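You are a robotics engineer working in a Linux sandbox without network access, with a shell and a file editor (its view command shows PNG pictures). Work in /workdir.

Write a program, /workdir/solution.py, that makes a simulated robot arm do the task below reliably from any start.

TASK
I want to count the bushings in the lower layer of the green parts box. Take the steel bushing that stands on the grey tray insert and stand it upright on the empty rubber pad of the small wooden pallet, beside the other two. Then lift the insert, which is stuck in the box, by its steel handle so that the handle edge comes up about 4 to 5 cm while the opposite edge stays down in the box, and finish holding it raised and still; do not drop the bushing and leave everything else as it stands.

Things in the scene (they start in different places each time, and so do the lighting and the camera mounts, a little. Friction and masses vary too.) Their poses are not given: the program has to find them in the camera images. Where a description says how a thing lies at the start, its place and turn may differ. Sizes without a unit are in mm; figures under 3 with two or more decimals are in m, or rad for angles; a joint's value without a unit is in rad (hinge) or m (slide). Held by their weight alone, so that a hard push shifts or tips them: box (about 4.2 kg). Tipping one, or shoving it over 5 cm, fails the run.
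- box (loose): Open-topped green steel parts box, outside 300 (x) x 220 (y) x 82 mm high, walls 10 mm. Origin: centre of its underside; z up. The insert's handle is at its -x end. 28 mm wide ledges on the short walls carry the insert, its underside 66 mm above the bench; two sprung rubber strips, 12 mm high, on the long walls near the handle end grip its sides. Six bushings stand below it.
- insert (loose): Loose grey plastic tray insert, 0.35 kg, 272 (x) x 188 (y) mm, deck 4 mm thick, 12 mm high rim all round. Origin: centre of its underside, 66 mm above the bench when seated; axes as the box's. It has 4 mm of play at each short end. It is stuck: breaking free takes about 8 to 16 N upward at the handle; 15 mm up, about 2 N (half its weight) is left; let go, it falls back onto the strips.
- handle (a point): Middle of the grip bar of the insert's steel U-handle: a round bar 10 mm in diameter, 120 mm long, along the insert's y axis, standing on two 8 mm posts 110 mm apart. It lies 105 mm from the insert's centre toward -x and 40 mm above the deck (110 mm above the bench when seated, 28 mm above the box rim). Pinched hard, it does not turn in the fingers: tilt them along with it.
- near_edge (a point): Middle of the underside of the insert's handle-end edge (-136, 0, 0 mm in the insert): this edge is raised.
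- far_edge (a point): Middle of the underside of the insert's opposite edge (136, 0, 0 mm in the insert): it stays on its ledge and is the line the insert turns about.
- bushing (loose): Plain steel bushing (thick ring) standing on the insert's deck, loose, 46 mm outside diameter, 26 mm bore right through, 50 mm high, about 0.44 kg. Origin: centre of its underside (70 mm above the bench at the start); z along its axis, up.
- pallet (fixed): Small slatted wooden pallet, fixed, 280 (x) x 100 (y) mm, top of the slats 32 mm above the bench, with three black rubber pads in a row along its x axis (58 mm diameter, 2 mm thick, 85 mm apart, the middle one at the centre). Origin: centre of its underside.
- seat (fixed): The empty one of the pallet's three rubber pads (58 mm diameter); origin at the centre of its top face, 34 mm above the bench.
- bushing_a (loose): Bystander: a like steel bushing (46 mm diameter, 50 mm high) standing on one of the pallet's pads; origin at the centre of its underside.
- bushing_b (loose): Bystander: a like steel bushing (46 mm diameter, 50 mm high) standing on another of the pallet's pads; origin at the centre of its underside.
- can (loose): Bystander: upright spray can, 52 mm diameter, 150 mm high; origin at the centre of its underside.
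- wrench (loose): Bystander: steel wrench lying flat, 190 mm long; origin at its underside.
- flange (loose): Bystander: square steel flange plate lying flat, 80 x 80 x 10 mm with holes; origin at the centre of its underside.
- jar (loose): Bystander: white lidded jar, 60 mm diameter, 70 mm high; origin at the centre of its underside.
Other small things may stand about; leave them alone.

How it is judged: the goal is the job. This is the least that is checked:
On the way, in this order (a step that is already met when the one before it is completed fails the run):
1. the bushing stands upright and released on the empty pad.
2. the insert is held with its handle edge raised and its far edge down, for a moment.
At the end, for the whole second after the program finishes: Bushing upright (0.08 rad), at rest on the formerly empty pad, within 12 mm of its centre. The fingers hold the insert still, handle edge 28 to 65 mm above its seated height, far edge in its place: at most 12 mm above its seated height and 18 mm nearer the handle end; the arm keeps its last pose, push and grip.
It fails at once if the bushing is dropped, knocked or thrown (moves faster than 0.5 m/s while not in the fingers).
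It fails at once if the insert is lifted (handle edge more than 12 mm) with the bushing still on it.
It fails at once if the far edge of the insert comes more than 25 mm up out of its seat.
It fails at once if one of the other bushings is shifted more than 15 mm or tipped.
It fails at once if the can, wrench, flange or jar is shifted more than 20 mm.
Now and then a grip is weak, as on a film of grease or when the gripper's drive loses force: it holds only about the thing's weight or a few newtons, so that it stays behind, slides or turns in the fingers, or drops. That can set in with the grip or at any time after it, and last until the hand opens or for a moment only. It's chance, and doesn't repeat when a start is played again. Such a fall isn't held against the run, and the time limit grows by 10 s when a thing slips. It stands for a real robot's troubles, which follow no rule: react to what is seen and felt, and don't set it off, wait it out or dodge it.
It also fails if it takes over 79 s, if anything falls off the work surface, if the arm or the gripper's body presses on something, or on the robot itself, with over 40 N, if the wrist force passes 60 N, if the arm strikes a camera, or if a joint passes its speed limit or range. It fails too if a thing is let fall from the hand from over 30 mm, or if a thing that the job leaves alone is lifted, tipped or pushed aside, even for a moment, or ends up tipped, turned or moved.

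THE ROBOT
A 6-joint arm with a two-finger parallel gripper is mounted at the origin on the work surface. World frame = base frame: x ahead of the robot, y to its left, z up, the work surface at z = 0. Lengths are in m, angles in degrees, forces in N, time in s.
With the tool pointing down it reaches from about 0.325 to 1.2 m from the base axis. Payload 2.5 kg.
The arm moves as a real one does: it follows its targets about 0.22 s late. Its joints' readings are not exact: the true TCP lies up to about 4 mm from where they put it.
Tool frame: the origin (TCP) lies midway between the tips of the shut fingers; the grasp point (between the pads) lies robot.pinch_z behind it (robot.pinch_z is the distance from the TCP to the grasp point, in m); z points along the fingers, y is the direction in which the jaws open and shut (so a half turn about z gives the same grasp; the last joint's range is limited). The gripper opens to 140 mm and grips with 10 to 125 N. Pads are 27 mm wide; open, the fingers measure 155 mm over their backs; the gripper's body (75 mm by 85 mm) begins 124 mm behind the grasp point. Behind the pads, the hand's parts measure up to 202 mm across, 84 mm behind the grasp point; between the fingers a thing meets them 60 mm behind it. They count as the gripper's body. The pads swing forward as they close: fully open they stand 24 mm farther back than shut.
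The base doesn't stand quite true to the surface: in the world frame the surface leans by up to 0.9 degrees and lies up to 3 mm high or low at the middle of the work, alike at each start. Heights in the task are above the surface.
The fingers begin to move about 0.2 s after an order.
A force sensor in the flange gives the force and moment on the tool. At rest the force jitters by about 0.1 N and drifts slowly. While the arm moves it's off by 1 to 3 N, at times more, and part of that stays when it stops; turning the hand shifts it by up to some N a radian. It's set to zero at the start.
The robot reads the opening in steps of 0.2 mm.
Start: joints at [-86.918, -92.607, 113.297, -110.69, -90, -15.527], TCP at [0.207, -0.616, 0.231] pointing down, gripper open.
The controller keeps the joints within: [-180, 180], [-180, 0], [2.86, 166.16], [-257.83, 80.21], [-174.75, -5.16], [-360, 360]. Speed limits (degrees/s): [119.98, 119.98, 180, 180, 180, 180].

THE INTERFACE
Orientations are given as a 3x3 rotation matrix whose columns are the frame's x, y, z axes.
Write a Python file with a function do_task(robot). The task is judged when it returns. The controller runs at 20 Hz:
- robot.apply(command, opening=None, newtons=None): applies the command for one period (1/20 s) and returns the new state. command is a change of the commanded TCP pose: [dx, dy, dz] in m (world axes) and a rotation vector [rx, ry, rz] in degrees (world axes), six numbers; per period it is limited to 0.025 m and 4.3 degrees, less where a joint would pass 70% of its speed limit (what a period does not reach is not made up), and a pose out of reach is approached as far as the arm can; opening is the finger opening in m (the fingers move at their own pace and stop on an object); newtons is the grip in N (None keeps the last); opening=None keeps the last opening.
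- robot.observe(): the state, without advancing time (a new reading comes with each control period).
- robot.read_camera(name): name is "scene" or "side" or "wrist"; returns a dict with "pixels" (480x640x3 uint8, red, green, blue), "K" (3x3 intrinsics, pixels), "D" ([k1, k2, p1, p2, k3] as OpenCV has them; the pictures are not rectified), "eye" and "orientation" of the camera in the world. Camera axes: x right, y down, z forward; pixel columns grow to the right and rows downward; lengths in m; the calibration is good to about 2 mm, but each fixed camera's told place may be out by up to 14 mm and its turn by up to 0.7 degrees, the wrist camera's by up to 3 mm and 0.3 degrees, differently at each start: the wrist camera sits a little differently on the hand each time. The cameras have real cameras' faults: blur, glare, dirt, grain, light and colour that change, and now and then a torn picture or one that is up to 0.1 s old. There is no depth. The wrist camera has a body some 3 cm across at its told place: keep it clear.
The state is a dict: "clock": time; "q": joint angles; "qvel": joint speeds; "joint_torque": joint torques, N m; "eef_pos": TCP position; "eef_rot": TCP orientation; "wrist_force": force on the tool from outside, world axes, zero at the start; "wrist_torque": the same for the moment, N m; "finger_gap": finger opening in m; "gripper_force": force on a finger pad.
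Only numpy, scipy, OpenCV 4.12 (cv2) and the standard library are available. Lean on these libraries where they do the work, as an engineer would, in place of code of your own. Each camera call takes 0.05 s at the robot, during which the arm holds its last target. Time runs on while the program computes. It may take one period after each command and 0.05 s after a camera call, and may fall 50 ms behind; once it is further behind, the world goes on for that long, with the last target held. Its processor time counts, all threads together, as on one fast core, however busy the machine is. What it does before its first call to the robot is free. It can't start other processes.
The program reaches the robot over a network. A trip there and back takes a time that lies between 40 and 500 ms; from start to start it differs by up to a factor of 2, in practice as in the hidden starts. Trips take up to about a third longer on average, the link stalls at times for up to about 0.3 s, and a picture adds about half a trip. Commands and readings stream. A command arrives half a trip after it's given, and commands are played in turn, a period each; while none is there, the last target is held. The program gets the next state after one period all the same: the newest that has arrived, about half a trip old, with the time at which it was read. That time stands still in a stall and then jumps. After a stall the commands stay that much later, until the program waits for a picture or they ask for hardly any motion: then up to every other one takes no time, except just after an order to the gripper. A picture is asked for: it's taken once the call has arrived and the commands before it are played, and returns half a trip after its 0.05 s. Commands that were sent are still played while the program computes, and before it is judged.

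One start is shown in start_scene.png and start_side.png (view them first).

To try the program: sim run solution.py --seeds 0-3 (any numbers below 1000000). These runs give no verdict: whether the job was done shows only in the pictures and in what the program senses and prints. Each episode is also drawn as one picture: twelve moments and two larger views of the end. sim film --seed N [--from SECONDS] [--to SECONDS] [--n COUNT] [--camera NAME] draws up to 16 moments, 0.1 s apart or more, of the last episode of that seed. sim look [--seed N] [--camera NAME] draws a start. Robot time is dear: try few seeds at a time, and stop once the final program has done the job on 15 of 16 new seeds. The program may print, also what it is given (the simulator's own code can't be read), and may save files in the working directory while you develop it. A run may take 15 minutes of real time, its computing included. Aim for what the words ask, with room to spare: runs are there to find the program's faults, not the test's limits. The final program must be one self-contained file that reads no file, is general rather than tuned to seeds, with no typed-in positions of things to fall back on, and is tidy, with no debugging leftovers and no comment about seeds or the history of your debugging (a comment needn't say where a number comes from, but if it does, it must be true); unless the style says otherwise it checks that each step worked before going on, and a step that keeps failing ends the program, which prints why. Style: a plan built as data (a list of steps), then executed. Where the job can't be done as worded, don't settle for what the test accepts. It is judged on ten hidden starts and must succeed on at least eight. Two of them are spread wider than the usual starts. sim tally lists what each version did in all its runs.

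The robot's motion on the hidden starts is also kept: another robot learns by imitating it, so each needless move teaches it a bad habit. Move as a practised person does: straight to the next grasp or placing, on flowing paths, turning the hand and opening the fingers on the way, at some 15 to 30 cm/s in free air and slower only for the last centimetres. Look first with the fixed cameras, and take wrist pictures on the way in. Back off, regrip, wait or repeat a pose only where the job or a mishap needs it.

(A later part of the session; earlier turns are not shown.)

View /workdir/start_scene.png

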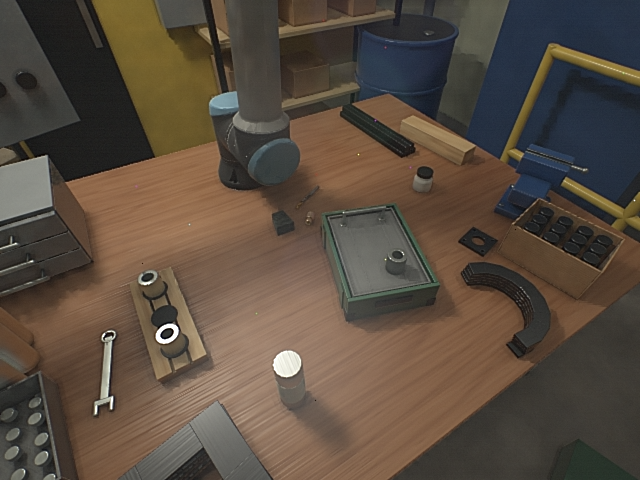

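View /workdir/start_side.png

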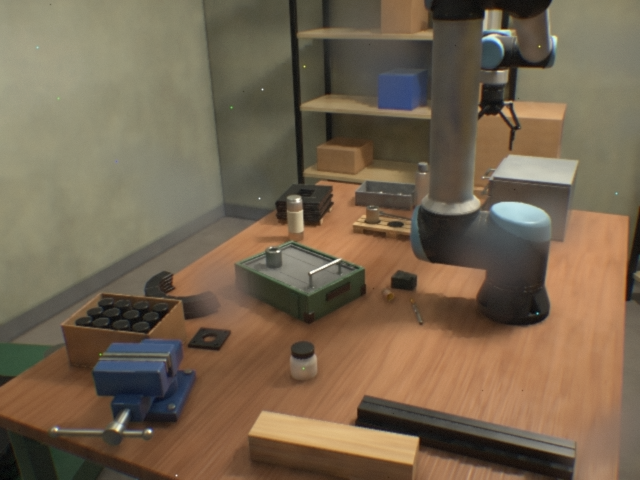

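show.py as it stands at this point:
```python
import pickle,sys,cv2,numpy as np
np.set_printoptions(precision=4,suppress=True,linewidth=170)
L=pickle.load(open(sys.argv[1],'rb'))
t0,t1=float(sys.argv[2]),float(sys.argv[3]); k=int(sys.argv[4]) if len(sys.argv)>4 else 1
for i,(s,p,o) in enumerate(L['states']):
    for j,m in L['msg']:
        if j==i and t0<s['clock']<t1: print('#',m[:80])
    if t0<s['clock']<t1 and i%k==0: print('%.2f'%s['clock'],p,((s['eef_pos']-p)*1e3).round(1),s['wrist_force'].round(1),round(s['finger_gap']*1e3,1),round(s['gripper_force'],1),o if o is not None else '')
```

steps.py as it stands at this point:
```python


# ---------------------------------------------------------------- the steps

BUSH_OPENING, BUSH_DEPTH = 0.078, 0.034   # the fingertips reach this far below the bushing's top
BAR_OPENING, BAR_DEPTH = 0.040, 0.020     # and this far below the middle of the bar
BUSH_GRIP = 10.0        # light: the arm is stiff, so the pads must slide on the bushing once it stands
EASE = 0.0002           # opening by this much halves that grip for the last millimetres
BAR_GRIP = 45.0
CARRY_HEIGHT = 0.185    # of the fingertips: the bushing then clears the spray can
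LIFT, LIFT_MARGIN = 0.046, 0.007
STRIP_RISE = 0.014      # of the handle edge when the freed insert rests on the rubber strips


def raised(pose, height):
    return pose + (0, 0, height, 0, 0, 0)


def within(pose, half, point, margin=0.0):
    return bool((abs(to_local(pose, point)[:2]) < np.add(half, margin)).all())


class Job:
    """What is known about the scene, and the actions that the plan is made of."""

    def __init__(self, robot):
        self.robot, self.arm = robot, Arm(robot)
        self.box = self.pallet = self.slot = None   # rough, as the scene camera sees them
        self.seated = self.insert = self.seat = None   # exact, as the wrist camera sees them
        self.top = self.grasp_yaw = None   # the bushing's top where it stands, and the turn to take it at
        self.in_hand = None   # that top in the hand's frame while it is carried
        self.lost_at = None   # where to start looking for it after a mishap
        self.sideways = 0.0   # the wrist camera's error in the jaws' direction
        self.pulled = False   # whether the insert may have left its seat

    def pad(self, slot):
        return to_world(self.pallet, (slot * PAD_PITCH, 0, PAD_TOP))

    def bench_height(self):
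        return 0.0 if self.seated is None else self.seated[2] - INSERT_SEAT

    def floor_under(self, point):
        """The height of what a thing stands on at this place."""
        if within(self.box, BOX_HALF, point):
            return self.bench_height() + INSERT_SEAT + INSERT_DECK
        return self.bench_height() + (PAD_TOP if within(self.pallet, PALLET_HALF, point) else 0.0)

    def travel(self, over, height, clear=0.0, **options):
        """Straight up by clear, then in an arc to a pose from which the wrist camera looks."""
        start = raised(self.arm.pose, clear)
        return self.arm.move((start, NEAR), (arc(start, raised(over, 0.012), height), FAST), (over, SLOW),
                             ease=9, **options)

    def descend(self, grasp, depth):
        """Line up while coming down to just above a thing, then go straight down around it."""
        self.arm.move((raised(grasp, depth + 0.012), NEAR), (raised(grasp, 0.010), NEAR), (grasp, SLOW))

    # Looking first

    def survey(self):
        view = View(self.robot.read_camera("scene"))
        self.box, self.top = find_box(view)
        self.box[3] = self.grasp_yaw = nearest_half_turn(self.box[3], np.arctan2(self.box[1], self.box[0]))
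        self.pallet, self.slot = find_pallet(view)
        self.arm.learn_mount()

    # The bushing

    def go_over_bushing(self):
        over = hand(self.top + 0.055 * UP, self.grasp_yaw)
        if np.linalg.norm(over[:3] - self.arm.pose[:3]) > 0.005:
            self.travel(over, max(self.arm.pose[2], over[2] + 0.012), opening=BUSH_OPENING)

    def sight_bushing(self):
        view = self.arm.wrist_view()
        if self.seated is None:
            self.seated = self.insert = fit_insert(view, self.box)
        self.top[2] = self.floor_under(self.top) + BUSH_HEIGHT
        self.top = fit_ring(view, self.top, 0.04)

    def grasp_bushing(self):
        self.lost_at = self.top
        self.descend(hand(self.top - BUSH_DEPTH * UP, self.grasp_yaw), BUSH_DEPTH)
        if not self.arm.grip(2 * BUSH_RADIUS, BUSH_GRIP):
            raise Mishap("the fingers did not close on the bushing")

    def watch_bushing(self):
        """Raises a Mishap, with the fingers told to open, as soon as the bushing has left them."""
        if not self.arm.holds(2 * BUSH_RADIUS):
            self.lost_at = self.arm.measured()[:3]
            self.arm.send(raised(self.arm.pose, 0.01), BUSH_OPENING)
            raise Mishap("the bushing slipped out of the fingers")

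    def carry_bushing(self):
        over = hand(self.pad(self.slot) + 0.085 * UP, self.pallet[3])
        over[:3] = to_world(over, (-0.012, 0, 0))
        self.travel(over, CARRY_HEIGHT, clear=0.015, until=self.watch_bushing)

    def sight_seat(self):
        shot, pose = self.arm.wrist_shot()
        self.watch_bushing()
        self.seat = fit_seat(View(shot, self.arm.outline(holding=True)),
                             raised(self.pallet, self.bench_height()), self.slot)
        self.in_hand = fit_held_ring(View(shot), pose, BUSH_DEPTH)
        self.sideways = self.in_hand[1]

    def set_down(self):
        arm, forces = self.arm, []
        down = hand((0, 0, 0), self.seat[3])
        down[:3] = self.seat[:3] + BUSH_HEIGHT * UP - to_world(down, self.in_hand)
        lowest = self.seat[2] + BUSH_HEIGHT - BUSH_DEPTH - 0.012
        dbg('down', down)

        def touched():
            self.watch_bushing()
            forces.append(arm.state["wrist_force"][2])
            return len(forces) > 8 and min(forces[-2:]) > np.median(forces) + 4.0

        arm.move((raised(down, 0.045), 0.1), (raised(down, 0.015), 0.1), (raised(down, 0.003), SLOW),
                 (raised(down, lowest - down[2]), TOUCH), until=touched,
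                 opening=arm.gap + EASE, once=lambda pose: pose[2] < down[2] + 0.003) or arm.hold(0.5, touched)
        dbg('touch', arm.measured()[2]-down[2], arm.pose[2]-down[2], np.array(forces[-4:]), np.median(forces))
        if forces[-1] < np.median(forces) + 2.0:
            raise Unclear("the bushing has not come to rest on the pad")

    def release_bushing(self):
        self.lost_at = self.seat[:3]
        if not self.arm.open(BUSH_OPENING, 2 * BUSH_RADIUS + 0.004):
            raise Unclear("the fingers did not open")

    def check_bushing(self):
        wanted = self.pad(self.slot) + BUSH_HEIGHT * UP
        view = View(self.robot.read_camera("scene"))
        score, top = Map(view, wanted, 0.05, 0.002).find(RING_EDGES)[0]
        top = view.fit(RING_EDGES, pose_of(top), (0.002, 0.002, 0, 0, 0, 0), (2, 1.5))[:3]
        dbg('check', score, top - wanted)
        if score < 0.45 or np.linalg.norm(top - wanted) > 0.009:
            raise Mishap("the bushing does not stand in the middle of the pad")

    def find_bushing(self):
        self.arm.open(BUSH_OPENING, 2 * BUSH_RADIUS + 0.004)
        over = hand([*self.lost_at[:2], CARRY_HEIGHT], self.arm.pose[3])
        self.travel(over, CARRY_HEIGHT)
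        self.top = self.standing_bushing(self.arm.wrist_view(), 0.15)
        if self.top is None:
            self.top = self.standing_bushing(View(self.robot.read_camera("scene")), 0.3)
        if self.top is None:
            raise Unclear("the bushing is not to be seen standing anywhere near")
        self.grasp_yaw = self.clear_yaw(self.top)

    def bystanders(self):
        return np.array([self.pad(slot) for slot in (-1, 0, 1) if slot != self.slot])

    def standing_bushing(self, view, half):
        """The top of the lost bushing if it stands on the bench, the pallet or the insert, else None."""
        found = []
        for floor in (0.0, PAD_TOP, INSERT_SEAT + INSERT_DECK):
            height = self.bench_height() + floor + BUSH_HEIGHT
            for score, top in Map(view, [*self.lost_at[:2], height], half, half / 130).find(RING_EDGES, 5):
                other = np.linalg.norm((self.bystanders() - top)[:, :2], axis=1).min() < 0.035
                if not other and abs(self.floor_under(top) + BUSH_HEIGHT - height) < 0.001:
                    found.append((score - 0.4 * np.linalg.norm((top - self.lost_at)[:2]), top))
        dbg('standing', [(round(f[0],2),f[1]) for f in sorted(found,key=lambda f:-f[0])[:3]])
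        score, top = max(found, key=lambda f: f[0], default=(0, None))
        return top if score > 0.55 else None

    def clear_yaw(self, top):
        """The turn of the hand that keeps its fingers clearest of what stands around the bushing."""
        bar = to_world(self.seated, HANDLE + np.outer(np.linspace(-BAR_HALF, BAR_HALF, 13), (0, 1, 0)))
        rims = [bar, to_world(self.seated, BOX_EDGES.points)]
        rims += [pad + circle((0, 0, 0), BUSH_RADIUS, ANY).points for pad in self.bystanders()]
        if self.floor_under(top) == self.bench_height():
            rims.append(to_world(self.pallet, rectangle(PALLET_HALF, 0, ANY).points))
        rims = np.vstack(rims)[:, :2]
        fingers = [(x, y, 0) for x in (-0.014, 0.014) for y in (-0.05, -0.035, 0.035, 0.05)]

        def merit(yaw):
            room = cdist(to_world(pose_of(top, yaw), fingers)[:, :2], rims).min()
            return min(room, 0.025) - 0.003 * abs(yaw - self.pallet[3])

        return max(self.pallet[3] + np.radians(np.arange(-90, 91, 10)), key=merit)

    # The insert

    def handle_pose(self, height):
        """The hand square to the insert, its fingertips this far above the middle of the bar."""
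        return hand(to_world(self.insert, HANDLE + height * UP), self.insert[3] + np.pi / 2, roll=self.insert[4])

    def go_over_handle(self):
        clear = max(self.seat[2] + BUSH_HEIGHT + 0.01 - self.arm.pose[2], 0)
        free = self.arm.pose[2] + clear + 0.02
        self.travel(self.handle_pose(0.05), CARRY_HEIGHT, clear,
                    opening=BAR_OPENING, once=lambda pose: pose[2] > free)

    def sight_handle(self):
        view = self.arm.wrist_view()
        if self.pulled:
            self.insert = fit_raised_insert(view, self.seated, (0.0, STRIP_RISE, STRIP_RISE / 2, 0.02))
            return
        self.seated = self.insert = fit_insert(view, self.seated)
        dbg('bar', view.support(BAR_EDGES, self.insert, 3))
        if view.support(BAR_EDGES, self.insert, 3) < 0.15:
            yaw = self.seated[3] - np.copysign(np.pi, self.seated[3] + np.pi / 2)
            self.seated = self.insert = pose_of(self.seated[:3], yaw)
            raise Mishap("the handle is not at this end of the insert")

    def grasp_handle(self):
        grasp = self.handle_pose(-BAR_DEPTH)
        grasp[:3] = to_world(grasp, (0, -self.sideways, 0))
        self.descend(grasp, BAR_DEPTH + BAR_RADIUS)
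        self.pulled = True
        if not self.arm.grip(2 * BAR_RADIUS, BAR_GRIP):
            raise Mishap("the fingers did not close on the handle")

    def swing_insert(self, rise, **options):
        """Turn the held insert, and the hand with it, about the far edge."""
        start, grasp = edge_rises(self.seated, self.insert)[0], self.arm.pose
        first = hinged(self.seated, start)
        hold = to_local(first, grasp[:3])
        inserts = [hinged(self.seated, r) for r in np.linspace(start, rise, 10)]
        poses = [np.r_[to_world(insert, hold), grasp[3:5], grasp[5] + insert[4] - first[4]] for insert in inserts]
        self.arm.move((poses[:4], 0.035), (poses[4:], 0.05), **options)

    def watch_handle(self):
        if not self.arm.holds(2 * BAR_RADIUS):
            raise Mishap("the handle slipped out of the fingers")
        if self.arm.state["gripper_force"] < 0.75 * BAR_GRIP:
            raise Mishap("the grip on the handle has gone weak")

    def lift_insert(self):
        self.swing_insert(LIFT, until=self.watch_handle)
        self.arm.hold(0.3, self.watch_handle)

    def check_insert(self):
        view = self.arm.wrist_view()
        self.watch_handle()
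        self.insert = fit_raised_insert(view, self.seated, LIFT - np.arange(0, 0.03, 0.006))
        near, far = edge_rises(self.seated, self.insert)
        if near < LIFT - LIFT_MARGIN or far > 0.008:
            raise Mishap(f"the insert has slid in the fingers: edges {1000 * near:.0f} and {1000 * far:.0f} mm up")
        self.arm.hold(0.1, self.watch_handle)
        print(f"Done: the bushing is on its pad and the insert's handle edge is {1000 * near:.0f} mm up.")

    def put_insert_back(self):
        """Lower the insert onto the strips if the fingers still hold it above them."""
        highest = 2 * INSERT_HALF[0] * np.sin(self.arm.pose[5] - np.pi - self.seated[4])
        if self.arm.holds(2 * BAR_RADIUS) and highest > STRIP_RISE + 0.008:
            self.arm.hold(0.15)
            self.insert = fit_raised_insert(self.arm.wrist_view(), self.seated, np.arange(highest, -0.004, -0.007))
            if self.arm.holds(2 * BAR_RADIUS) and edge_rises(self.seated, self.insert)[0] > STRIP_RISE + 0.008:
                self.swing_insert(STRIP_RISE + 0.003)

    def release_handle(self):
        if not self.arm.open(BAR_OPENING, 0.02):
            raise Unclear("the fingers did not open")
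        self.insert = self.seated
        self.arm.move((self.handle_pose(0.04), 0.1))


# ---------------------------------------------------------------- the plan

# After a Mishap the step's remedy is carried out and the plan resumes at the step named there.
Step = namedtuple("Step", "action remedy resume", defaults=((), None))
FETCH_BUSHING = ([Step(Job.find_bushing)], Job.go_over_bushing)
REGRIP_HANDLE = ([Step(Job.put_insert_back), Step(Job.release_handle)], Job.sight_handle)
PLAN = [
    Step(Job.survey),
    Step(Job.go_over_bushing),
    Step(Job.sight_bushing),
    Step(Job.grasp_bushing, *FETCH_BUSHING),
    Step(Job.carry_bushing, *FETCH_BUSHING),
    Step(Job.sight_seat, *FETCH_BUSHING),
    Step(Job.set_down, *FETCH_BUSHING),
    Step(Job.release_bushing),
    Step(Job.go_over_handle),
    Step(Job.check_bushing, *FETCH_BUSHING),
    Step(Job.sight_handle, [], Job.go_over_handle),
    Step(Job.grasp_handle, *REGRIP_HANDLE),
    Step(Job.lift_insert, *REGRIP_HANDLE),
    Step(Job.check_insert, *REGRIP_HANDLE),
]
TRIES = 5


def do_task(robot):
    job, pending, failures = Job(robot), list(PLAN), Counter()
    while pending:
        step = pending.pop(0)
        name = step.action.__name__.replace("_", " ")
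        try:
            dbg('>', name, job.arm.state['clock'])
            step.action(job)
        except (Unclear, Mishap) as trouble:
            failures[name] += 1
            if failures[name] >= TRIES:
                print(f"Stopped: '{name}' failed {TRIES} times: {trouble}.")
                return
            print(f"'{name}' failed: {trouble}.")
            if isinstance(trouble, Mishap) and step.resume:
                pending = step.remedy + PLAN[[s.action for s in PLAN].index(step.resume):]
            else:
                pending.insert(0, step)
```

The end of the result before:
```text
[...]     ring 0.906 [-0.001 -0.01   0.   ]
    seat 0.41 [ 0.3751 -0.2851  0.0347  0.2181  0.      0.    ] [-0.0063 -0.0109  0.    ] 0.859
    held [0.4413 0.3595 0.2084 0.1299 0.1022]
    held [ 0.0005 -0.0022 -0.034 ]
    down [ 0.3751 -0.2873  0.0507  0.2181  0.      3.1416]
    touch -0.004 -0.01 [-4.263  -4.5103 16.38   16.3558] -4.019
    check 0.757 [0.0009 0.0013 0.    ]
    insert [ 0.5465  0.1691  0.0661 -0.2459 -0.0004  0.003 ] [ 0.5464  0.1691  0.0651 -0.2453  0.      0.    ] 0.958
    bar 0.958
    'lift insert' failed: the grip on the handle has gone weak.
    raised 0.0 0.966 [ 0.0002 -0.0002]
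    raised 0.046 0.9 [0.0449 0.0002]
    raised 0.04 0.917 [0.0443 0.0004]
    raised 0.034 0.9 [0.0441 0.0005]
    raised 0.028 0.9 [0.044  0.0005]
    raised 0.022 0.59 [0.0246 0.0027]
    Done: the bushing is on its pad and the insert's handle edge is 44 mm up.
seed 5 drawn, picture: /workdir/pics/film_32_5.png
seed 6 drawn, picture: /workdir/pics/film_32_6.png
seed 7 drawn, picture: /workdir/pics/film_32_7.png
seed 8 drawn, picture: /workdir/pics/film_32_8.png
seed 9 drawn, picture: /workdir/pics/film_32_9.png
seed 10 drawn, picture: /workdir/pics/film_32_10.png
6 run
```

```bash
cd /workdir; python3 - <<'E'
s=open('steps.py').read()
s=s.replace('''        dbg('touch', arm.measured()[2]-down[2], arm.pose[2]-down[2], np.array(forces[-4:]), np.median(forces))
        if forces[-1] < np.median(forces) + 2.0:
            raise Unclear("the bushing has not come to rest on the pad")
''','''        dbg('touch', arm.measured()[2]-down[2], arm.pose[2]-down[2], np.array(forces[-4:]), np.median(forces))
''').replace("BUSH_DEPTH - 0.012","BUSH_DEPTH - 0.010")
open('steps.py','w').write(s)
E
cat > inject.py <<'E'

_apply=Spy.apply; CNT={'n':None}
def _inj(s,c,o=None,n=None):
    if CNT['n'] is None and LOG['msg'] and LOG['msg'][-1][1].startswith('> '+WHEN): CNT['n']=0
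    if CNT['n'] is not None:
        CNT['n']+=1
        if CNT['n']==AT: o=WIDE
        if CNT['n']==AT+DUR and o is None: o=SHUT
    return _apply(s,c,o,n)
Spy.apply=_inj
E
inj(){ (cat vision.py arm.py steps.py harness.py inject.py; echo "WHEN,AT,DUR,WIDE,SHUT=$2") > dev.py; sim run dev.py --seeds $1; }
inj 5 "'carry',1,7,0.05,0.034"; inj 6 "'carry',24,5,0.05,0.034"; inj 7 "'carry',17,5,0.05,0.034"
```

```text
seed 5: ran (28.6 s, 0.2 s of it while the program computed)
  peaks (forces smoothed over 0.04 s; joint_speed as a share of its limit): {'wrist_N': 20.47, 'joint_speed': 0.3}
  printed:
    d/run_181938.pkl
    > survey 0.0
    > go over bushing 0.0
    > sight bushing 4.117
    insert [ 0.5826  0.052   0.0655 -0.1561 -0.0021 -0.0001] [ 0.5827  0.052   0.0643 -0.1574  0.      0.    ] 0.989
    ring 0.869 [0.003 0.005 0.   ]
    > grasp bushing 4.358
    > carry bushing 6.058
    'carry bushing' failed: the bushing slipped out of the fingers.
    > find bushing 6.842
    standing [(np.float64(0.84), array([0.5763, 0.0833, 0.1195])), (np.float64(0.28), array([0.5994, 0.0452, 0.1195])), (np.float64(0.28), array([0.5013, 0.0891, 0.1195]))]
    > go over bushing 8.358
    > sight bushing 9.2
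    ring 0.786 [0.    0.001 0.   ]
    > grasp bushing 9.458
    > carry bushing 11.1
    'carry bushing' failed: the bushing slipped out of the fingers.
    > find bushing 11.908
    standing [(np.float64(0.78), array([0.5774, 0.0803, 0.1195])), (np.float64(0.29), array([0.5024, 0.0906, 0.1195])), (np.float64(0.26), array([0.5993, 0.0479, 0.1195]))]
    > go over bushing 13.4
    > sight bushing 14.05
    ring 0.73 [0. 0. 0.]
    > grasp bushing 14.3
    > carry bushing 16.0
    > sight seat 18.242
    seat 0.472 [ 0.4139 -0.1945  0.0335  0.1762  0.      0.    ] [0.0028 0.0048 0.    ] 0.717
    held [0.4023 0.3461 0.151  0.1102 0.0835]
    held [-0.0002  0.     -0.034 ]
    > set down 18.517
    down [ 0.4141 -0.1944  0.0495  0.1762  0.      3.1416]
    touch -0.003 -0.008 [-4.1482 -2.3019 12.504  12.8797] -3.938
    > release bushing 20.208
    > go over handle 20.608
    > check bushing 22.867
    check 0.718 [ 0.0023 -0.0003  0.    ]
    > sight handle 22.867
    insert [ 0.5817  0.0535  0.0662 -0.1543 -0.0006  0.0048] [ 0.5818  0.0536  0.0653 -0.155   0.      0.    ] 1.0
    bar 0.708
    > grasp handle 23.342
    > lift insert 24.85
    > check insert 26.392
    raised 0.046 0.933 [ 0.0448 -0.0003]
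    Done: the bushing is on its pad and the insert's handle edge is 45 mm up.
seed 5 drawn, picture: /workdir/pics/film_33_5.png
1 run
seed 6: ran (27.99 s, 0.31 s of it while the program computed)
  peaks (forces smoothed over 0.04 s; joint_speed as a share of its limit): {'wrist_N': 21.77, 'joint_speed': 0.32}
  printed:
    d/run_183599.pkl
    > survey 0.0
    > go over bushing 0.0
    > sight bushing 4.417
    insert [ 0.5632  0.1082  0.069  -0.0915 -0.0026  0.0002] [ 0.5636  0.1084  0.0683 -0.0906  0.      0.    ] 0.979
    ring 0.927 [ 0.001 -0.002  0.   ]
    > grasp bushing 5.017
    > carry bushing 6.842
    'carry bushing' failed: the bushing slipped out of the fingers.
    > find bushing 8.792
    standing [(np.float64(0.93), array([ 0.4988, -0.0844,  0.053 ])), (np.float64(0.26), array([ 0.5369, -0.2217,  0.087 ])), (np.float64(0.25), array([ 0.5023, -0.2333,  0.087 ]))]
    > go over bushing 10.8
    > sight bushing 11.742
    ring 0.926 [0.001 0.    0.   ]
    > grasp bushing 12.142
    > carry bushing 13.975
    > sight seat 15.833
    seat 0.442 [ 0.4916 -0.2478  0.037   0.1367  0.      0.    ] [-0.0046 -0.0018  0.    ] 0.801
    held [0.6564 0.6494 0.4706 0.2884 0.2427]
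    held [ 0.0006  0.0004 -0.034 ]
    > set down 16.242
    down [ 0.4909 -0.2475  0.053   0.1367  0.      3.1416]
    touch -0.001 -0.009 [-3.3944 -3.408  15.2889 14.7516] -3.23
    > release bushing 17.942
    > go over handle 18.542
    > check bushing 21.083
    check 0.755 [-0.0008 -0.0006  0.    ]
    > sight handle 21.083
    insert [ 0.5645  0.1067  0.0697 -0.0891 -0.0007  0.0029] [ 0.5645  0.1069  0.069  -0.0889  0.      0.    ] 1.0
    bar 0.646
    > grasp handle 21.992
    > lift insert 23.583
    > check insert 25.142
    raised 0.046 0.833 [ 0.0444 -0.0006]
    raised 0.04 0.783 [ 0.0438 -0.0002]
    raised 0.034 0.8 [ 0.0436 -0.0002]
    raised 0.028 0.817 [ 0.0436 -0.0002]
    raised 0.022 0.605 [ 0.0155 -0.0006]
    Done: the bushing is on its pad and the insert's handle edge is 44 mm up.
seed 6 drawn, picture: /workdir/pics/film_34_6.png
1 run
seed 7: ran (25.01 s, 0.26 s of it while the program computed)
  peaks (forces smoothed over 0.04 s; joint_speed as a share of its limit): {'wrist_N': 24.15, 'joint_speed': 0.29}
  printed:
    d/run_184647.pkl
    > survey 0.0
    > go over bushing 0.0
    > sight bushing 4.242
    insert [ 0.5447  0.0762  0.0676 -0.1922 -0.0006  0.0001] [ 0.5447  0.0763  0.0669 -0.1926  0.      0.    ] 0.959
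    ring 0.933 [ 0.007 -0.006  0.   ]
    > grasp bushing 4.575
    > carry bushing 6.267
    'carry bushing' failed: the bushing slipped out of the fingers.
    > find bushing 7.133
    standing [(np.float64(0.81), array([0.5883, 0.0767, 0.1216])), (np.float64(0.25), array([0.6691, 0.1125, 0.1216])), (np.float64(0.24), array([ 0.6426, -0.011 ,  0.1216]))]
    > go over bushing 8.817
    > sight bushing 9.567
    ring 0.93 [ 0.    -0.001  0.   ]
    > grasp bushing 9.892
    > carry bushing 11.742
    > sight seat 13.742
    seat 0.526 [ 0.4633 -0.158   0.0356  0.0225  0.      0.    ] [ 0.0079 -0.0076  0.    ] 0.785
    held [0.5779 0.5303 0.391  0.2485 0.2228]
    held [ 0.0007 -0.0004 -0.034 ]
    > set down 14.083
    down [ 0.4626 -0.1584  0.0516  0.0225  0.      3.1416]
    touch -0.002 -0.009 [-3.9008 -3.5336 10.7353 17.907 ] -3.424
    > release bushing 15.892
    > go over handle 16.375
    > check bushing 18.683
    check 0.666 [0.0003 0.0011 0.    ]
    > sight handle 18.683
    insert [ 0.5448  0.0737  0.0683 -0.193  -0.001   0.002 ] [ 0.5449  0.0736  0.0673 -0.1906  0.      0.    ] 1.0
    bar 0.458
    > grasp handle 19.392
    > lift insert 20.992
    > check insert 22.533
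    raised 0.046 0.933 [ 0.0448 -0.0005]
    Done: the bushing is on its pad and the insert's handle edge is 45 mm up.
seed 7 drawn, picture: /workdir/pics/film_35_7.png
1 run
```

```bash
cd /workdir; python3 show.py d/run_181938.pkl 10.9 12.6 1; python3 show.py d/run_184647.pkl 6.1 7.6 1;python3 show.py d/run_180635.pkl 16 20 2
```

```text
10.95 [0.5759 0.0837 0.0855] [-0.   0.   0.3] [-2.2 -4.2  0.6] 53.5 0.0 
10.99 [0.5759 0.0837 0.0855] [0.  0.  0.3] [-4.7 -3.4  8.2] 46.2 12.0 
11.06 [0.5759 0.0837 0.0855] [0.2 0.  0.3] [-4.3 -4.   6.1] 46.2 12.0 
11.10 [0.5759 0.0837 0.0855] [0.2 0.  0.3] [-4.2 -3.7  6. ] 46.2 12.0 
# > carry bushing 11.1
11.16 [0.5759 0.0837 0.0857] [0.2 0.  0.2] [-4.2 -3.7  6.2] 46.2 12.0 
11.20 [0.5759 0.0837 0.0863] [ 0.2 -0.  -0.5] [-1.8 -4.2  1.2] 46.2 11.7 
11.26 [0.5759 0.0837 0.0879] [ 0.2 -0.  -2.2] [-1.9 -4.3  1.5] 46.2 11.8 
11.31 [0.5759 0.0837 0.0913] [ 0.1  0.  -5.6] [-1.9 -4.4  1.5] 46.2 11.8 
11.36 [0.5758 0.0836 0.0969] [  0.2   0.1 -11.2] [-1.7 -4.2  0.9] 46.2 11.7 
11.41 [0.5757 0.0833 0.1049] [  0.3   0.4 -19.2] [-1.5 -4.  -0.2] 46.2 11.6 
11.46 [0.5752 0.0825 0.1152] [  0.7   1.2 -29.2] [-2.2 -4.5 -1. ] 46.2 11.5 
11.50 [0.5742 0.0809 0.1269] [  1.6   2.8 -40.2] [-2.4 -4.5 -1.6] 46.2 11.4 
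11.55 [0.5723 0.0779 0.1391] [  3.3   5.7 -50.8] [-2.  -4.7 -1.7] 46.2 10.9 
11.61 [0.5695 0.0734 0.1509] [  6.   10.2 -59. ] [-1.5 -3.4 -1.8] 46.2 9.9 
11.66 [0.5656 0.067  0.1613] [  9.9  16.4 -64.5] [-2.3 -3.7 -1.5] 46.2 6.9 
11.71 [0.5605 0.0589 0.1698] [ 14.7  24.1 -66.3] [-2.1 -4.2 -2. ] 44.2 15.3 
11.76 [0.5546 0.0493 0.1761] [ 20.2  32.7 -64.4] [-2.8 -3.2 -2.6] 44.2 9.1 
11.80 [0.548  0.0386 0.1804] [ 26.1  42.  -60.7] [-2.8 -3.2 -1.6] 43.9 9.9 
11.85 [0.5409 0.0272 0.1829] [ 31.8  50.7 -53. ] [-1.5 -4.   0.4] 34.7 0.0 
11.91 [0.5409 0.0272 0.1929] [ 29.3  46.  -50.9] [-1.2 -4.2  0.1] 34.0 0.0 0.078
# > find bushing 11.908
11.94 [0.5409 0.0272 0.1929] [ 27.2  42.4 -44.3] [-1.  -2.8  0.4] 34.0 0.0 0.078
12.00 [0.5409 0.0272 0.1929] [ 22.7  34.7 -34. ] [-1.3 -3.5  0.4] 34.0 0.0 
12.06 [0.5409 0.0272 0.1929] [ 16.9  25.2 -25.5] [-1.7 -3.3  0.1] 34.0 0.0 
12.11 [0.5409 0.0272 0.1929] [ 11.9  17.5 -19. ] [-1.6 -5.   0.6] 34.0 0.0 
12.15 [0.5409 0.0272 0.1929] [  8.7  12.4 -14. ] [-2.8 -5.2  1.9] 34.0 0.0 
12.20 [0.5409 0.0272 0.1929] [ 5.9  8.  -9.2] [-2.1 -5.2  1.6] 34.9 0.0 
12.26 [0.5409 0.0272 0.1929] [ 3.7  4.7 -5.4] [-2.4 -4.4  0.9] 47.9 0.0 
12.30 [0.5409 0.0272 0.1929] [ 2.6  3.2 -3.7] [-3.1 -4.   0.4] 58.5 0.0 
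12.36 [0.5411 0.0275 0.1929] [ 1.4  1.6 -2.1] [-2.4 -4.2  0.1] 72.9 0.0 
12.41 [0.5417 0.0285 0.1929] [ 0.2 -0.1 -1.3] [-2.1 -4.3  0.2] 77.9 0.0 
12.45 [0.5433 0.0311 0.193 ] [-1.7 -3.  -1. ] [-2.  -4.4 -0.5] 78.0 0.0 
12.51 [0.5461 0.0356 0.1933] [-4.8 -7.9 -0.9] [-2.4 -4.1 -0.3] 78.0 0.0 
12.56 [0.5503 0.0421 0.1938] [ -9.  -14.6  -1.2] [-2.3 -4.1 -0.5] 78.0 0.0 
6.13 [0.5871 0.0829 0.0876] [-0.   0.   0.3] [-2.9  1.7  0.4] 51.5 0.0 
6.17 [0.5871 0.0829 0.0876] [ 0.2 -0.1  0.4] [-3.1  2.5  2.5] 46.1 12.0 
6.23 [0.5871 0.0829 0.0876] [ 0.2 -0.1  0.3] [-4.9  1.7  5.8] 46.1 12.2 
6.27 [0.5871 0.0829 0.0876] [ 0.2 -0.1  0.3] [-4.9  1.6  6.3] 46.1 12.3 
# > carry bushing 6.267
6.33 [0.5871 0.0829 0.0878] [ 0.2 -0.1  0.2] [-5.2  1.6  6.5] 46.1 12.3 
6.38 [0.5871 0.0829 0.0884] [ 0.2 -0.1 -0.4] [-5.5  1.7  6.7] 46.1 12.3 
6.43 [0.5871 0.0829 0.09  ] [ 0.2 -0.1 -2.1] [-5.7  1.7  7. ] 46.1 12.3 
6.47 [0.5871 0.0829 0.0934] [ 0.2 -0.  -5.4] [-5.7  1.6  7.2] 46.1 12.3 
6.53 [0.5871 0.0828 0.099 ] [  0.2   0.1 -11.1] [-2.6  2.   0.6] 46.1 10.0 
6.58 [0.5869 0.0824 0.107 ] [  0.3   0.5 -19.3] [-1.5  1.2  0.7] 44.4 14.4 
6.62 [0.5863 0.0816 0.1172] [  0.9   1.3 -29.5] [-2.4  1.9 -0.6] 44.4 12.2 
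6.68 [0.5852 0.0798 0.1289] [  1.8   3.2 -40.9] [-2.3  2.  -1.7] 44.4 12.0 
6.72 [0.5833 0.0766 0.141 ] [  3.7   6.3 -52.5] [-2.5  2.  -2.1] 44.4 11.9 
6.78 [0.5803 0.0718 0.1526] [  6.5  11.2 -62.6] [-2.7  1.6 -2.5] 44.4 11.5 
6.83 [0.5762 0.0651 0.1628] [ 10.5  17.8 -70.1] [-2.7  1.8 -3. ] 44.4 10.7 
6.88 [0.571  0.0567 0.1709] [ 15.6  26.  -73.1] [-2.4  1.9 -3.3] 44.4 10.0 
6.93 [0.565  0.0469 0.177 ] [ 21.4  35.4 -72.7] [-3.   2.1 -3.1] 44.2 10.0 
6.98 [0.5583 0.0361 0.1809] [ 27.6  45.2 -68.6] [-2.5  2.7 -1.7] 44.2 10.0 
7.03 [0.5513 0.0246 0.1832] [ 34.   55.3 -63.2] [-2.4  3.5 -1.6] 43.7 9.9 
7.08 [0.544  0.0129 0.1844] [ 39.7  63.9 -52.5] [-2.9  2.5  0.1] 34.3 0.0 
7.13 [0.544  0.0129 0.1944] [ 37.5  59.7 -52.3] [-3.   2.8  0.1] 34.0 0.0 0.05
# > find bushing 7.133
7.17 [0.544  0.0129 0.1944] [ 34.9  55.2 -44.2] [-2.2  2.9  0.9] 34.0 0.0 0.078
7.22 [0.544  0.0129 0.1944] [ 30.9  48.4 -35.4] [-2.5  2.4  1.8] 34.0 0.0 
7.28 [0.544  0.0129 0.1944] [ 26.1  40.3 -28. ] [-1.2  3.1  2. ] 34.0 0.0 
7.33 [0.544  0.0129 0.1944] [ 20.5  31.1 -22.2] [-2.1  3.2  0.6] 34.0 0.0 
7.38 [0.544  0.0129 0.1944] [ 14.7  21.9 -17.3] [-4.   1.  -0.2] 34.0 0.0 0.034
7.42 [0.544  0.0129 0.1944] [ 10.   14.7 -12.4] [-3.7  0.   0. ] 34.0 0.0 
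7.47 [0.544  0.0129 0.1944] [ 6.8  9.5 -8.3] [-3.5  1.1  0.1] 34.0 0.0 
7.53 [0.544  0.0129 0.1944] [ 4.2  5.6 -4.9] [-3.7  1.2  0.5] 45.9 0.0 
7.58 [0.544  0.0129 0.1944] [ 2.7  3.5 -3.1] [-3.3  1.5  0.5] 58.5 0.0 
16.03 [0.4466 0.1954 0.1331] [-0.3  4.3 27.1] [ 4.5 -2.6  0.6] 40.0 0.0 
16.13 [0.4467 0.1943 0.1192] [-0.2  5.  38.1] [ 4.5 -2.6  1. ] 40.0 0.0 
16.23 [0.4467 0.1941 0.1064] [-0.  4. 44.] [ 5.1 -2.6  2.1] 40.0 0.0 
16.34 [0.4467 0.1941 0.097 ] [ 0.1  2.4 41.8] [ 4.6 -2.6  0.1] 40.0 0.0 
16.43 [0.4467 0.1941 0.0919] [ 0.2  1.2 35.7] [ 4.9 -2.3  0.9] 40.0 0.0 
16.53 [0.4467 0.1941 0.0902] [ 0.2  0.5 25.3] [ 4.6 -2.5  0.9] 40.0 0.0 
16.62 [0.4467 0.1941 0.0901] [ 0.2  0.2 15.8] [ 4.4 -2.1  0.2] 40.0 0.0 
16.73 [0.4467 0.1941 0.0901] [-0.   0.1  7.5] [ 4.3 -2.4  0.4] 40.0 0.0 
16.83 [0.4467 0.1941 0.0901] [-0.1  0.   3.3] [ 4.3 -2.  -0. ] 40.0 0.0 
16.93 [0.4467 0.1941 0.0901] [-0.1  0.   1.3] [ 4.7 -2.4  0.3] 40.0 0.0 
17.03 [0.4467 0.1941 0.0901] [-0.   0.   0.5] [ 4.4 -2.5  0.2] 34.0 0.0 
17.13 [0.4467 0.1941 0.0901] [-0.  -0.   0.2] [10.  -3.7  0.2] 9.4 6.1 
17.23 [0.4467 0.1941 0.0901] [ 0.2 -0.   0.3] [ 2.3 -3.1  6.4] 7.5 46.0 
# > lift insert 17.283
17.33 [0.4467 0.1941 0.0902] [ 0.3 -0.   0.3] [ 3.3 -2.9  3.9] 7.5 45.8 
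17.43 [0.4468 0.1941 0.0911] [ 0.1  0.  -0.8] [ 5.5 -2.9  1. ] 9.0 16.0 
# > put insert back 17.433
# > release handle 17.433
17.53 [0.4468 0.1941 0.0911] [ 0.1  0.  -0.8] [ 4.9 -2.7  1.7] 9.2 13.0 
17.63 [0.4468 0.1941 0.0911] [ 0.   0.1 -0.8] [ 6.1 -2.6 -1. ] 9.2 12.8 
17.73 [0.4468 0.1941 0.0911] [-0.  -0.  -0.5] [ 5.2 -2.9 -0.9] 9.2 12.7 
17.83 [0.4468 0.1941 0.0911] [-0.  -0.  -0.2] [ 4.4 -2.5  0.3] 15.1 0.0 
17.93 [0.4468 0.1941 0.0913] [ 0.  -0.  -0.3] [ 4.2 -2.6 -0. ] 38.6 0.0 
18.02 [0.4467 0.1941 0.094 ] [ 0.1 -0.  -2.9] [ 4.5 -2.6  0.1] 40.0 0.0 
18.14 [0.4464 0.1941 0.1013] [  0.4  -0.1 -10.2] [ 4.1 -2.6  0.1] 40.0 0.0 
18.23 [0.4461 0.1942 0.1111] [  0.7  -0.1 -19.7] [ 4.4 -2.9 -0.3] 40.0 0.0 
18.33 [0.4457 0.1943 0.1211] [  0.9  -0.2 -27.9] [ 4.5 -2.5 -0.7] 40.0 0.0 
18.43 [0.4453 0.1943 0.1311] [  1.2  -0.2 -33.7] [ 4.3 -2.4 -0.5] 40.0 0.0 
18.52 [0.4449 0.1944 0.1407] [  1.3  -0.2 -36. ] [ 4.8 -2.8 -0.9] 40.0 0.0 
18.63 [0.4446 0.1944 0.1476] [  1.4  -0.2 -33.2] [ 4.1 -2.5 -1.8] 40.0 0.0 
18.73 [0.4446 0.1945 0.1499] [  1.2  -0.2 -26.8] [ 4.5 -2.  -1. ] 40.0 0.0 
# > sight handle 18.783
# raised 0.0 0.966 [ 0.0002 -0.0002]
# > grasp handle 19.075
19.12 [0.4446 0.1945 0.1498] [ 0.2  0.  -1.4] [ 4.4 -2.4 -0.4] 40.0 0.0 
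19.22 [0.4449 0.1944 0.1461] [-0.3  0.1  3.3] [ 4.3 -2.6 -0.6] 40.0 0.0 
19.32 [0.4458 0.1943 0.1359] [-1.2  0.2 13.9] [ 4.4 -2.5 -0.2] 40.0 0.0 
19.43 [0.4466 0.1941 0.1222] [-1.9  0.3 27.4] [ 4.5 -2.5  0.1] 40.0 0.0 
19.52 [0.4468 0.1941 0.1089] [-1.7  0.3 38.2] [ 3.8 -2.7  0.8] 40.0 0.0 
19.62 [0.4468 0.1941 0.0987] [-1.1  0.3 41.8] [ 3.9 -2.5  1. ] 40.0 0.0 
19.73 [0.4468 0.1941 0.0928] [-0.5  0.1 37.1] [ 5.3 -1.6 -0.2] 40.0 0.0 
19.82 [0.4468 0.1941 0.0906] [-0.1  0.1 28.5] [ 4.2 -2.4  1.7] 40.0 0.0 
19.93 [0.4468 0.1941 0.0902] [ 0.1  0.  17. ] [ 4.4 -3.2 -0.1] 40.0 0.0
```

```bash
cd /workdir; inj(){ (cat vision.py arm.py steps.py harness.py inject.py; echo "WHEN,AT,DUR,WIDE,SHUT=$2; TRIES=1+1") > dev.py; sim run dev.py --seeds $1 | grep -v '  > '| cut -c1-200; }
inj 6 "'carry',18,5,0.05,0.034"; inj 6 "'carry',32,5,0.05,0.034";  python3 -c "
import pickle,cv2,glob,os,numpy as np
P=[]
for f in sorted(glob.glob('d/run*'),key=os.path.getmtime)[-2:]:
  B=pickle.load(open(f,'rb'))['shots']; print(f,[b[0] for b in B]); P+=[b[1]['pixels'] for b in B[3:6]]
cv2.imwrite('o.png',np.vstack([np.hstack(P[:3]),np.hstack(P[3:6])])[...,::-1])"
```

View /workdir/o.png

```text
seed 6: stopped at 13.42 s: the force at the wrist passed 60 N (13.42 s, 0.09 s of it while the program computed)
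  peaks (forces smoothed over 0.04 s; joint_speed as a share of its limit): {'wrist_N': 62.3, 'joint_speed': 0.32}
  printed:
    d/run_186276.pkl
    insert [ 0.563   0.1081  0.0696 -0.09   -0.0007  0.001 ] [ 0.5626  0.1084  0.0685 -0.0885  0.      0.    ] 1.0
    ring 0.928 [ 0.001 -0.002  0.   ]
    'carry bushing' failed: the bushing slipped out of the fingers.
    standing [(np.float64(0.77), array([ 0.4949, -0.1716,  0.0536])), (np.float64(0.16), array([ 0.4349, -0.0147,  0.0536])), (np.float64(0.14), array([0.4488, 0.0211, 0.1236]))]
    ring 0.925 [ 0.    -0.001  0.   ]
seed 6 drawn, picture: /workdir/pics/film_36_6.png
1 run
seed 6: ran (15.17 s, 0.2 s of it while the program computed)
  peaks (forces smoothed over 0.04 s; joint_speed as a share of its limit): {'wrist_N': 5.44, 'joint_speed': 0.32}
  printed:
    d/run_186881.pkl
    insert [ 0.5632  0.1082  0.069  -0.0913 -0.0025  0.0002] [ 0.5636  0.1084  0.0683 -0.0904  0.      0.    ] 0.968
    ring 0.927 [ 0.001 -0.002  0.   ]
    'carry bushing' failed: the bushing slipped out of the fingers.
    standing [(np.float64(0.28), array([ 0.5386, -0.2436,  0.087 ])), (np.float64(0.27), array([ 0.5409, -0.269 ,  0.087 ])), (np.float64(0.23), array([ 0.4659, -0.2517,  0.087 ]))]
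    standing [(np.float64(0.47), array([ 0.497, -0.254,  0.087])), (np.float64(0.43), array([ 0.4578, -0.2656,  0.087 ])), (np.float64(0.34), array([ 0.3701, -0.0325,  0.053 ]))]
    'find bushing' failed: the bushing is not to be seen standing anywhere near.
    standing [(np.float64(0.27), array([ 0.5386, -0.2736,  0.087 ])), (np.float64(0.26), array([ 0.5386, -0.2436,  0.087 ])), (np.float64(0.2), array([ 0.4647, -0.2506,  0.087 ]))]
    standing [(np.float64(0.48), array([ 0.497, -0.254,  0.087])), (np.float64(0.42), array([ 0.4578, -0.2563,  0.087 ])), (np.float64(0.39), array([ 0.5317, -0.2471,  0.087 ]))]
    Stopped: 'find bushing' failed 2 times: the bushing is not to be seen standing anywhere near.
seed 6 drawn, picture: /workdir/pics/film_37_6.png
1 run
d/run_186276.pkl ['scene', 'wrist', 'wrist', 'wrist', 'wrist']
d/run_186881.pkl ['scene', 'wrist', 'wrist', 'wrist', 'scene', 'wrist', 'scene', 'side', 'scene']
Traceback (most recent call last):
  File "<string>", line 6, in <module>
    cv2.imwrite('o.png',np.vstack([np.hstack(P[:3]),np.hstack(P[3:6])])[...,::-1])
                        ~~~~~~~~~^^^^^^^^^^^^^^^^^^^^^^^^^^^^^^^^^^^^^^
ValueError: all the input array dimensions except for the concatenation axis must match exactly, but along dimension 1, the array at index 0 has size 1920 and the array at index 1 has size 1280
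```

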